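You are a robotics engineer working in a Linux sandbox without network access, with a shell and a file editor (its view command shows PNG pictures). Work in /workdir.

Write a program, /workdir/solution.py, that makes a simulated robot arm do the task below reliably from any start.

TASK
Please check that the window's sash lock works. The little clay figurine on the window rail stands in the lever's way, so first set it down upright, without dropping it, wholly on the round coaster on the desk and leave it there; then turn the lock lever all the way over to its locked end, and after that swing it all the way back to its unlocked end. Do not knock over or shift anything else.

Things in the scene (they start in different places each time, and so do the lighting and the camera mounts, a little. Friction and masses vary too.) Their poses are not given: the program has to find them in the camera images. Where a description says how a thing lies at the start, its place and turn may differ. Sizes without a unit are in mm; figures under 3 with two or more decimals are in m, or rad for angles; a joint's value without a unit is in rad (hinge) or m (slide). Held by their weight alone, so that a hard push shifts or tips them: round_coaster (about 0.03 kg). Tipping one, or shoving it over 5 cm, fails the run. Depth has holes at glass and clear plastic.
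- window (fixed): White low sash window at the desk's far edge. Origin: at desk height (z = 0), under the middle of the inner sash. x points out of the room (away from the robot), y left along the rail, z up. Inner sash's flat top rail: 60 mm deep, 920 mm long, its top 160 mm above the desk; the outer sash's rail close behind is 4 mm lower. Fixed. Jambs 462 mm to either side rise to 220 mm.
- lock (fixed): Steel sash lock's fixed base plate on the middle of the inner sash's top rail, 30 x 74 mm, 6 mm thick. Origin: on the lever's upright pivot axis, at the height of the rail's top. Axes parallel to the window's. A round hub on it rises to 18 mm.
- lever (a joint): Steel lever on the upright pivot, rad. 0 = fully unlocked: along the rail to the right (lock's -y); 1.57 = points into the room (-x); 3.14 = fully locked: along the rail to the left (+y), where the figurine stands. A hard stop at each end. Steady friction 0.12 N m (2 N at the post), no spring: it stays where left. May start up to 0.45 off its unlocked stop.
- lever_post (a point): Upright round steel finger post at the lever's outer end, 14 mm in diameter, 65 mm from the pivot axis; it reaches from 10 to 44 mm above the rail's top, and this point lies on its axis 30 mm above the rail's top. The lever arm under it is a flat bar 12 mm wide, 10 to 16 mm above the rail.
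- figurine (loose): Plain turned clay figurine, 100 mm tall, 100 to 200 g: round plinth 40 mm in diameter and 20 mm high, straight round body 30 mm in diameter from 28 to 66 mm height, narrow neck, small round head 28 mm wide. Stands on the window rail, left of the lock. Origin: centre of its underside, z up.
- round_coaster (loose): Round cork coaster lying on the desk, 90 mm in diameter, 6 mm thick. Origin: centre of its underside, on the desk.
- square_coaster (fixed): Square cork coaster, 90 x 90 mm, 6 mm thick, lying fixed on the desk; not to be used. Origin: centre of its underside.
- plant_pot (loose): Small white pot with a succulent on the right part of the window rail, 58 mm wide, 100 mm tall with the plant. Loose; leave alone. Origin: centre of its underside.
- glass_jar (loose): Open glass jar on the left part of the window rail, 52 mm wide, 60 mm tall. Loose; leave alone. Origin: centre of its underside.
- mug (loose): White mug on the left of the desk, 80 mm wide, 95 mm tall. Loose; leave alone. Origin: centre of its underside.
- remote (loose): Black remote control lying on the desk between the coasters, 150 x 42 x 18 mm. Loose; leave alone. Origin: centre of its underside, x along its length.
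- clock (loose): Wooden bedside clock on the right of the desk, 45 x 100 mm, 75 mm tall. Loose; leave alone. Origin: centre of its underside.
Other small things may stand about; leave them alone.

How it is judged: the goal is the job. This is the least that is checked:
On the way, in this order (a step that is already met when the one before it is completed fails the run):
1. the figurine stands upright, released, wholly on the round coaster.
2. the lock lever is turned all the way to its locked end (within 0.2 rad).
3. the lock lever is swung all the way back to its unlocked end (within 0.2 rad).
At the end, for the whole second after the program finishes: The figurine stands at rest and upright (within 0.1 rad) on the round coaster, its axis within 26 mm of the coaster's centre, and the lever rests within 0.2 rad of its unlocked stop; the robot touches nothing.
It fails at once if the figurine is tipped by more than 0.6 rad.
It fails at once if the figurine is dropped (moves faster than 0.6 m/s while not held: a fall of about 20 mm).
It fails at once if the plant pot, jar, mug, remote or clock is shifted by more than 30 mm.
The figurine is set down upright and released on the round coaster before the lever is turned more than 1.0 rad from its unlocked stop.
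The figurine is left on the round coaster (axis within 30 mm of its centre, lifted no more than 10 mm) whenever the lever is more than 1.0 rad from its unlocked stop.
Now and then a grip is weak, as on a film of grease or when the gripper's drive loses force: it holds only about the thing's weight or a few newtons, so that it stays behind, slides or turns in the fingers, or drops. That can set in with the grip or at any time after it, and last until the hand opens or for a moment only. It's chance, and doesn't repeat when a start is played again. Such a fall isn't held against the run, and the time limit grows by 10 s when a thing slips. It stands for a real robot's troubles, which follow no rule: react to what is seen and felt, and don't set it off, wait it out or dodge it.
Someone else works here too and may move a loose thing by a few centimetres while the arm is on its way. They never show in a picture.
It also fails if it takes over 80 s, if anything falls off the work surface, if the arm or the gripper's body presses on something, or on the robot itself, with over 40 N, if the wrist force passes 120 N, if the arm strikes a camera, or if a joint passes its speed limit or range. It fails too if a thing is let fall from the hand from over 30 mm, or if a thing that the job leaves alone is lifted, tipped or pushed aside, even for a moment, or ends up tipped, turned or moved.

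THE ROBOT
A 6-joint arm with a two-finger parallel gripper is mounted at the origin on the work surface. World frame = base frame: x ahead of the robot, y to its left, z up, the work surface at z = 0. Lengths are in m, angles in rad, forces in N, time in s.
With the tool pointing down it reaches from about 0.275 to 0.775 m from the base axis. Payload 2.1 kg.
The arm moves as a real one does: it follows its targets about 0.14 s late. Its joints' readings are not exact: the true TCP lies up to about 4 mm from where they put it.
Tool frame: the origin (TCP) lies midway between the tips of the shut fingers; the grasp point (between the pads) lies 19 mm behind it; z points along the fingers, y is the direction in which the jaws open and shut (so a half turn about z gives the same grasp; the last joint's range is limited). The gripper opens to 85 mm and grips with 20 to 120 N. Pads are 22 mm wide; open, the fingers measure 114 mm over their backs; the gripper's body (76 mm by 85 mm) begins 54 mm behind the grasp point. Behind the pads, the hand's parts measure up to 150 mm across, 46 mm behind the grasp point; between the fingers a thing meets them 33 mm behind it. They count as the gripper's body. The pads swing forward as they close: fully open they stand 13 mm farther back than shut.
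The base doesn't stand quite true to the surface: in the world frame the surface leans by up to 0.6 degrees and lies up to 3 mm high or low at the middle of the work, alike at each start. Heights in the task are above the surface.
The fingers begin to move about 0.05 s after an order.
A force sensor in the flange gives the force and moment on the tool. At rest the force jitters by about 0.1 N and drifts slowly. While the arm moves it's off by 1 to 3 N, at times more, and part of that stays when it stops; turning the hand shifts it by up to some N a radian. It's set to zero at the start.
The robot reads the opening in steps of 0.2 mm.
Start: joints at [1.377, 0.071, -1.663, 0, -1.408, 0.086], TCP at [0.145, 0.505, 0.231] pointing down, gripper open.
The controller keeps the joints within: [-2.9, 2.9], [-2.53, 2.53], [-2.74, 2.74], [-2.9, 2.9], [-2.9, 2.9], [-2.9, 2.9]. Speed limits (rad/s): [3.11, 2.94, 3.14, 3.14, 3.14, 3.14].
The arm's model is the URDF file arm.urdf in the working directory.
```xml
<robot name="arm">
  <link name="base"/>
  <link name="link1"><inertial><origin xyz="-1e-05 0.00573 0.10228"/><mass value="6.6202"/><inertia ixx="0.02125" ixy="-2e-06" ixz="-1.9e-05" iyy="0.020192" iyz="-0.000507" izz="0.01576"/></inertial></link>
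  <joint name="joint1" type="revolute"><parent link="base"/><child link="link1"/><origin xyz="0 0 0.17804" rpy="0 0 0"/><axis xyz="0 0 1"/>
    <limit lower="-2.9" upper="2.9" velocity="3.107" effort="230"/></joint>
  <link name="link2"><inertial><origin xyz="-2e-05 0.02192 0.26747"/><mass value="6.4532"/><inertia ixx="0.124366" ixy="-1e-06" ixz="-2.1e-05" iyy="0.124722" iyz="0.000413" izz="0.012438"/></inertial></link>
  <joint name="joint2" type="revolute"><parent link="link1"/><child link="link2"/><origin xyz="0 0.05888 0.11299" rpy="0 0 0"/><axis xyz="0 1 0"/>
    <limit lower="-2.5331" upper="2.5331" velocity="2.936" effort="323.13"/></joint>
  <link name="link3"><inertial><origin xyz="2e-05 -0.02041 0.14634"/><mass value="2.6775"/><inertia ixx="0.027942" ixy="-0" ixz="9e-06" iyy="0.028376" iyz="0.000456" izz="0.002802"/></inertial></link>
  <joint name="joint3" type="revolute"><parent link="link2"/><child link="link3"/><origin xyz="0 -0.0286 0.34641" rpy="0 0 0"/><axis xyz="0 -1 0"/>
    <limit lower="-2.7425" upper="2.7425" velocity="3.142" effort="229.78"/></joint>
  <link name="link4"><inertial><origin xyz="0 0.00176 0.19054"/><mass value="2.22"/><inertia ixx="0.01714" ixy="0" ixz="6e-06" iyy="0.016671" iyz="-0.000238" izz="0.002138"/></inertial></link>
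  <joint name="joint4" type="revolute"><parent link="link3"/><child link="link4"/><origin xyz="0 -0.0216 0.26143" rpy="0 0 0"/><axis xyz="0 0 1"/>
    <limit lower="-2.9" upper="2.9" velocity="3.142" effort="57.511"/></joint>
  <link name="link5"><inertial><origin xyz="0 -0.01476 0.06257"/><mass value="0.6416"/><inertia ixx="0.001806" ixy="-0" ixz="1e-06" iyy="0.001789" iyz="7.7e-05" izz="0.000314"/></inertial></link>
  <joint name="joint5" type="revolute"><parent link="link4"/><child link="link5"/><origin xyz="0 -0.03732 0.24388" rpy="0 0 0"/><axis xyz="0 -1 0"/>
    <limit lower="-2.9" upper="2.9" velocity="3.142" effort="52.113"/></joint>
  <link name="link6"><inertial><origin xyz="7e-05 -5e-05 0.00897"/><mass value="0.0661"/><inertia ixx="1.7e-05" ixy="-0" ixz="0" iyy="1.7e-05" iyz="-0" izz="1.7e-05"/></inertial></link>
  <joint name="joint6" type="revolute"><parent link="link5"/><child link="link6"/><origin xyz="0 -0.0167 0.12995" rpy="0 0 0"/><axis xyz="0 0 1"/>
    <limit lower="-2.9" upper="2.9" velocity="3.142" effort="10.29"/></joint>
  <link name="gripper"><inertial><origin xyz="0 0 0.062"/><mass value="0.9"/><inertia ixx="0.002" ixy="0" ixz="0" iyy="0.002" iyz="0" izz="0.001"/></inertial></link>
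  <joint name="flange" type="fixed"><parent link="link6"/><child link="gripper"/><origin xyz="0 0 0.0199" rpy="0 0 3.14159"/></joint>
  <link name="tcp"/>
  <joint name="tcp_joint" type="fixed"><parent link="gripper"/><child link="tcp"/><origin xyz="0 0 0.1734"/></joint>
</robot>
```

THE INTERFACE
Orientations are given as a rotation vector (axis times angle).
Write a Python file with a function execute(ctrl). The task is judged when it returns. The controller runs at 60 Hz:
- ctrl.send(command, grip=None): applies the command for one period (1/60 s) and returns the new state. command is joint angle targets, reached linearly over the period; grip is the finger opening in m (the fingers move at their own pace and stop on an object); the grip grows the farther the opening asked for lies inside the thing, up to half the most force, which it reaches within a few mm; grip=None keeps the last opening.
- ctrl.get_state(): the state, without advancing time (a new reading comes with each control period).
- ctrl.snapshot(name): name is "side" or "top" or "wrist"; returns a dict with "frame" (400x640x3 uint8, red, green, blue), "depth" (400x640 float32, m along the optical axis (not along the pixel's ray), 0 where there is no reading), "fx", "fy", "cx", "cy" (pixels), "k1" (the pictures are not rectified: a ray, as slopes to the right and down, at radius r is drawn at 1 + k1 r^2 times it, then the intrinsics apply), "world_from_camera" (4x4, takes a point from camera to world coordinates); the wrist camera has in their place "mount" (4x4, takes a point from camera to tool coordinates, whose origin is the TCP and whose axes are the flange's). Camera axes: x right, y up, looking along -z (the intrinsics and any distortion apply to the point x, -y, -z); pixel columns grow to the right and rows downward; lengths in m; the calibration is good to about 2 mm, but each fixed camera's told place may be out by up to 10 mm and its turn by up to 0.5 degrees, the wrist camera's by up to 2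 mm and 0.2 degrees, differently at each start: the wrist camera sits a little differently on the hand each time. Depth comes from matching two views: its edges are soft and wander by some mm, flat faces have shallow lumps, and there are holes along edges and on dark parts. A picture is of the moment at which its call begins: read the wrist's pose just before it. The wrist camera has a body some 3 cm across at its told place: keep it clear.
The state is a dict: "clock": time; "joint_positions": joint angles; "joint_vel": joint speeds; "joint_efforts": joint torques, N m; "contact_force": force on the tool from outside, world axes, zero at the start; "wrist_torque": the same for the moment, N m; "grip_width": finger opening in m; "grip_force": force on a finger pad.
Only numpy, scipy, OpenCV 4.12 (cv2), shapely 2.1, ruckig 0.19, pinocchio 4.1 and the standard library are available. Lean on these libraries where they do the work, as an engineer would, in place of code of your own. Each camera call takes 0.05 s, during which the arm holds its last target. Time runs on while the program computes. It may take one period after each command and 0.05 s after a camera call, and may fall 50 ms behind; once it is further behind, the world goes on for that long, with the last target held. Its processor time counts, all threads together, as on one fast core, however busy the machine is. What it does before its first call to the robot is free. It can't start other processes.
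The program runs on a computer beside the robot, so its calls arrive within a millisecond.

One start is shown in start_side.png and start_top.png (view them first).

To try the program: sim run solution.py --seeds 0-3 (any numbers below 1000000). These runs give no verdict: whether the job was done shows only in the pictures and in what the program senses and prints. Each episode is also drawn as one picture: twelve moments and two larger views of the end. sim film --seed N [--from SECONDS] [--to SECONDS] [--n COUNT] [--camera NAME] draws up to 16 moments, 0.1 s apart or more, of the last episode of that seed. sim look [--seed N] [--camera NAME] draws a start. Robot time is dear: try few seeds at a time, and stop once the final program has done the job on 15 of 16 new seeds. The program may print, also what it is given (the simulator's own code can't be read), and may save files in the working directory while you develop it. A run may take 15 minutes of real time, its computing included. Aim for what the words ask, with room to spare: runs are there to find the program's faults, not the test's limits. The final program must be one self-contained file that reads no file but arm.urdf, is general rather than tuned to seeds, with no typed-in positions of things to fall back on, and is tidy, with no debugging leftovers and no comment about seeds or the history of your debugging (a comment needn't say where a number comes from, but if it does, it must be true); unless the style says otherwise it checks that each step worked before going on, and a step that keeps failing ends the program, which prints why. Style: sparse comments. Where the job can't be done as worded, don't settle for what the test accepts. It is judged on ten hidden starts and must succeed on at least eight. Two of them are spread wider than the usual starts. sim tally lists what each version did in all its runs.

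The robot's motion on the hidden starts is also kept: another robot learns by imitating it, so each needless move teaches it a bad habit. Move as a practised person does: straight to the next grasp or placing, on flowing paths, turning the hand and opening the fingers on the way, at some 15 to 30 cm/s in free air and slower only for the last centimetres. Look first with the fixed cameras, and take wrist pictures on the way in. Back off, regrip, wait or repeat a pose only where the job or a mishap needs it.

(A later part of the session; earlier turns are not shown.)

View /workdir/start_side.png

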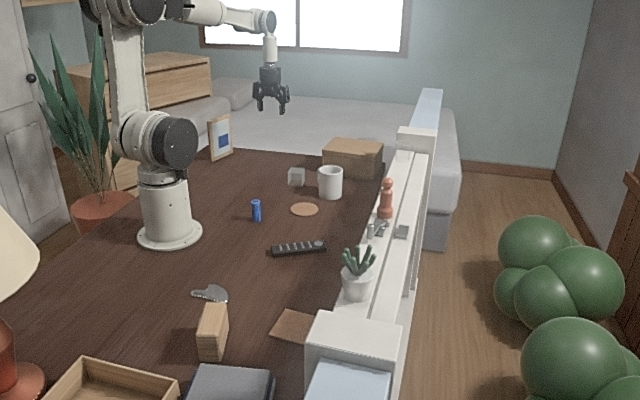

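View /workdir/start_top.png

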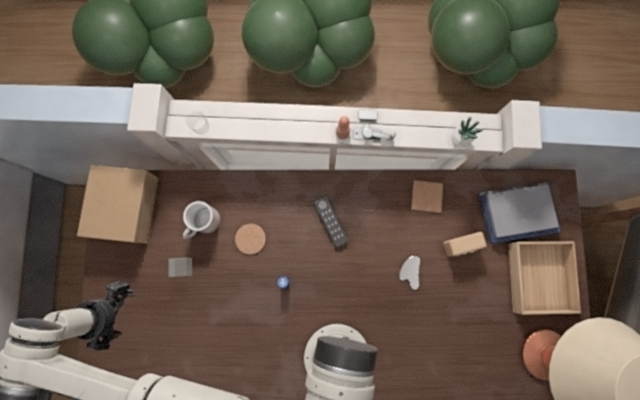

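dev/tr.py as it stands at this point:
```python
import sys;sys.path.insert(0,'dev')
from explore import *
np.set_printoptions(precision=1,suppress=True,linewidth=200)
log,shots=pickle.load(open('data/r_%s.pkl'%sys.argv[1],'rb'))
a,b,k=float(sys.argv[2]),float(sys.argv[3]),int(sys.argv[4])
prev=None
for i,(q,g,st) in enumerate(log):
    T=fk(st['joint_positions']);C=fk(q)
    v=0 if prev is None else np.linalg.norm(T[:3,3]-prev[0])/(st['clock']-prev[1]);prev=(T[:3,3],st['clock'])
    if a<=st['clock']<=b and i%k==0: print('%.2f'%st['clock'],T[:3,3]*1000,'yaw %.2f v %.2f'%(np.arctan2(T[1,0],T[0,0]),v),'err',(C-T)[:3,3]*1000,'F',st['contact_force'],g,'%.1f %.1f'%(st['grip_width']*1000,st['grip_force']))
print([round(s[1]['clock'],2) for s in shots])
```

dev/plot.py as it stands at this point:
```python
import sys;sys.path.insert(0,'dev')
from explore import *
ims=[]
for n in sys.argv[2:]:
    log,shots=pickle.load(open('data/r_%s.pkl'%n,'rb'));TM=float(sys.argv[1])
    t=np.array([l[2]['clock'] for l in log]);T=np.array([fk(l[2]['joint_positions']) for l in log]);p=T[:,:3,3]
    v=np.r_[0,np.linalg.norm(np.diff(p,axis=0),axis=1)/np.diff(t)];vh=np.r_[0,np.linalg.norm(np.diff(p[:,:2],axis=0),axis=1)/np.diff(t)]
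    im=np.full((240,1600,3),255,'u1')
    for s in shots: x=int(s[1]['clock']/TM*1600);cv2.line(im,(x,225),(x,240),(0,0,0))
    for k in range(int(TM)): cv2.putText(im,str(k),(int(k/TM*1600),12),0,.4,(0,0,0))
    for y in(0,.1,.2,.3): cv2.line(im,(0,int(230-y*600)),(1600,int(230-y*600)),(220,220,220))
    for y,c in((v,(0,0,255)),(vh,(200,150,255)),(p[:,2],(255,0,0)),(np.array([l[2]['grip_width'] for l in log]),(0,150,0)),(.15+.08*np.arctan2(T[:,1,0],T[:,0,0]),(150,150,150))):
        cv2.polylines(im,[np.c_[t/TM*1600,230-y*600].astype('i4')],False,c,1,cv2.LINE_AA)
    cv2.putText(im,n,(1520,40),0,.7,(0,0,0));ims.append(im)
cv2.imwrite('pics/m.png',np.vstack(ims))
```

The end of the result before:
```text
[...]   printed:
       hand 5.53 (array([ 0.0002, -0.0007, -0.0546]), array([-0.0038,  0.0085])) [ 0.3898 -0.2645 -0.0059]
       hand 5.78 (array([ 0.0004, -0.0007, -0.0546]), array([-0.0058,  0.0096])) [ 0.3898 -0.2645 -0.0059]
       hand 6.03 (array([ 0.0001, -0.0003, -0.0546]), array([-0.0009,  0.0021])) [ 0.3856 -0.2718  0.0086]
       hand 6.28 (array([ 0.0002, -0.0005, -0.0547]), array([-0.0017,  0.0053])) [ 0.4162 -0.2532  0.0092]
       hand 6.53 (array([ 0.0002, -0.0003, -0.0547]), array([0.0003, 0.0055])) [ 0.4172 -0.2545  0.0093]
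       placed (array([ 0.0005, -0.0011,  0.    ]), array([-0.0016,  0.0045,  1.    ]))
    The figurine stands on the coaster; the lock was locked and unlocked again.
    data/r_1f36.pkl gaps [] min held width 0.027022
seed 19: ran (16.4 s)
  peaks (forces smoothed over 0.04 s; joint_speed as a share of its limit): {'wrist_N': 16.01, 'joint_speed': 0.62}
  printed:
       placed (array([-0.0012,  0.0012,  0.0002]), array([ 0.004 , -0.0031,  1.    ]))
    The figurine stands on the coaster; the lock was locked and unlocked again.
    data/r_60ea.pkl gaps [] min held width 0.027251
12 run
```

```bash
cd /workdir; cat > dev/weak.py <<'E'
import pickle,glob,numpy as np,sys
for f in (['data/r_%s.pkl'%a for a in sys.argv[1:]] or sorted(glob.glob('data/r_*'))):
    log,_=pickle.load(open(f,'rb'))
    h=np.array([(l[2]['clock'],l[2]['grip_force'],l[2]['grip_width']*1e3) for l in log if l[1]==0]);i=np.argmax(h[:,2]<29.5)+5
    h=h[i:];print(f,h[:,1].min().round(1),h[:,1].max().round(1),h[:,2].min().round(1),h[:,2].max().round(1),h[h[:,1].argmin(),0].round(2))
E
python3 dev/weak.py; python3 dev/tr.py 1f36 4.2 6 3; python3 dev/plot.py 18 460a fe3e 2000 3839 55a1 1f36
```

View /workdir/pics/m.png

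```text
data/r_0189.pkl 58.4 60.6 27.3 27.3 3.92
data/r_0605.pkl 58.4 60.4 27.3 27.3 3.83
data/r_0b43.pkl 58.5 60.7 27.3 27.3 3.83
data/r_1f36.pkl 11.7 60.7 27.0 29.1 5.43
data/r_2000.pkl 58.4 60.2 27.3 27.3 3.62
data/r_2def.pkl 58.4 60.5 27.5 27.5 3.82
data/r_3024.pkl 58.4 60.1 27.3 27.3 4.28
data/r_3192.pkl 58.4 60.4 27.3 27.5 3.95
data/r_3839.pkl 58.7 60.6 27.3 27.3 3.93
data/r_460a.pkl 58.3 60.5 27.3 27.3 3.83
data/r_514d.pkl 58.4 60.3 27.5 27.5 4.27
data/r_55a1.pkl 58.4 60.5 27.3 27.3 4.03
data/r_60ea.pkl 58.4 60.7 27.3 27.5 3.65
data/r_6f0e.pkl 58.4 60.1 27.3 27.5 4.13
data/r_b1b7.pkl 58.3 60.7 27.3 27.3 4.13
data/r_ba38.pkl 58.5 60.3 27.5 27.7 4.44
data/r_be76.pkl 58.3 60.3 27.0 27.3 4.23
data/r_cb23.pkl 58.4 60.6 27.3 27.3 3.62
data/r_f83b.pkl 58.3 60.3 27.3 27.5 4.18
data/r_fe3e.pkl 58.4 60.0 27.3 27.3 3.87
4.22 [608.3  90.6 219.9] yaw -0.05 v 0.02 err [ 0.3  0.1 10. ] F [ 4.4  1.7 -2. ] 0.0 27.3 59.1
4.27 [607.9  90.5 222.1] yaw -0.05 v 0.06 err [ 0.7  0.2 14.1] F [ 3.8  1.7 -2.8] 0.0 27.3 59.1
4.37 [608.2  90.6 232.3] yaw -0.05 v 0.12 err [ 0.4  0.1 17. ] F [ 3.8  1.8 -1.8] 0.0 27.3 59.1
4.42 [608.6  90.6 238.7] yaw -0.05 v 0.13 err [-0.3 -0.4 16.3] F [ 3.9  2.2 -1.4] 0.0 27.3 59.1
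4.47 [608.7  90.7 245.3] yaw -0.05 v 0.13 err [-1.3 -1.9 14.1] F [ 3.7  1.7 -1.7] 0.0 27.3 59.1
4.52 [608.6  90.6 251.3] yaw -0.05 v 0.12 err [-3.  -4.8 10.6] F [ 3.9  2.4 -0.8] 0.0 27.3 59.1
4.62 [606.4  87.1 259.5] yaw -0.04 v 0.09 err [ -7.9 -12.7   3.8] F [5. 3. 0.] 0.0 27.3 59.1
4.67 [604.3  83.4 261.6] yaw -0.03 v 0.10 err [-10.9 -17.3   1.7] F [ 4.7  3.1 -0.5] 0.0 27.3 59.1
4.72 [600.8  77.8 262.4] yaw -0.02 v 0.15 err [-13.3 -21.5   0.9] F [ 4.8  2.4 -1.5] 0.0 27.3 59.1
4.77 [595.7  70.3 262.7] yaw -0.00 v 0.19 err [-14.9 -24.8   0.6] F [ 4.   2.1 -1.8] 0.0 27.3 59.1
4.87 [583.9  51.  263.2] yaw 0.04 v 0.24 err [-16.6 -27.6   0.1] F [ 3.6  1.7 -1. ] 0.0 27.3 59.1
4.92 [577.8  41.  263.8] yaw 0.06 v 0.24 err [-17.2 -28.6  -0.5] F [ 4.7  2.8 -0.4] 0.0 27.3 59.1
4.97 [571.5  30.2 264.2] yaw 0.08 v 0.25 err [-17.3 -28.9  -0.8] F [ 4.   2.5 -0.7] 0.0 27.3 59.1
5.02 [564.8  19.1 264.3] yaw 0.10 v 0.26 err [-17.2 -28.9  -1. ] F [ 3.3  1.8 -1.2] 0.0 27.3 59.1
5.12 [551.4  -3.7 264.5] yaw 0.14 v 0.26 err [-16.7 -28.2  -1.2] F [ 3.   1.2 -1.3] 0.0 27.3 59.1
5.17 [545.3 -14.3 264.7] yaw 0.17 v 0.24 err [-17.  -28.6  -1.4] F [ 2.4  2.8 -0.6] 0.0 27.3 59.1
5.22 [539.  -25.1 264.7] yaw 0.19 v 0.25 err [-17.2 -28.8  -1.3] F [ 4.3  1.8 -1.4] 0.0 27.3 59.1
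5.27 [532.4 -36.2 264.5] yaw 0.21 v 0.26 err [-17.1 -28.8  -1.3] F [ 3.2  2.  -1.6] 0.0 27.3 59.1
5.37 [519.  -58.9 264.4] yaw 0.25 v 0.25 err [-16.7 -28.1  -3. ] F [ 2.2  1.9 -0.8] 0.0 27.3 59.1
5.42 [513.  -69.5 264.1] yaw 0.27 v 0.24 err [-17.1 -28.5  -5.8] F [ 2.5  3.2 -0.6] 0.0 29.1 13.0
5.47 [506.9 -80.3 263. ] yaw 0.30 v 0.25 err [-17.4 -28.7  -9.4] F [ 2.7  2.9 -1.2] 0.0 27.0 59.7
5.52 [500.5 -91.3 260.5] yaw 0.32 v 0.26 err [-17.5 -28.6 -13.5] F [ 2.9  2.9 -0.7] 0.0 27.0 59.1
5.62 [ 487.3 -114.   250.7] yaw 0.36 v 0.28 err [-17.2 -27.9 -21.3] F [ 2.6  1.2 -1.3] 0.0 27.0 59.1
5.67 [ 481.2 -124.5  244.2] yaw 0.38 v 0.28 err [-17.5 -28.2 -24.7] F [ 3.3  1.6 -0.2] 0.0 27.0 59.1
5.72 [ 475.1 -135.3  236. ] yaw 0.40 v 0.30 err [-17.8 -28.3 -26.3] F [3.  1.1 0.1] 0.0 27.0 59.1
5.77 [ 468.5 -146.2  226.6] yaw 0.42 v 0.32 err [-17.6 -28.3 -26.5] F [ 3.   1.3 -0.8] 0.0 27.0 59.1
5.87 [ 455.  -168.6  206.8] yaw 0.47 v 0.32 err [-16.9 -27.7 -24.5] F [ 1.5  2.1 -2. ] 0.0 27.0 59.1
5.92 [ 448.7 -178.9  198.1] yaw 0.49 v 0.29 err [-16.9 -27.9 -24.5] F [ 1.8  3.4 -0.3] 0.0 27.0 59.1
5.97 [ 442.8 -189.7  189.7] yaw 0.51 v 0.30 err [-17.3 -27.8 -25.5] F [ 2.   2.  -0.6] 0.0 27.0 59.1
[0.0, 2.22, 2.47, 2.72, 2.97, 3.22, 3.47, 4.28, 4.53, 4.78, 5.03, 5.28, 5.53, 5.78, 6.03, 6.28, 6.53, 7.85, 8.8, 9.05, 9.3, 9.55, 9.8, 12.92, 15.58, 16.57]
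```

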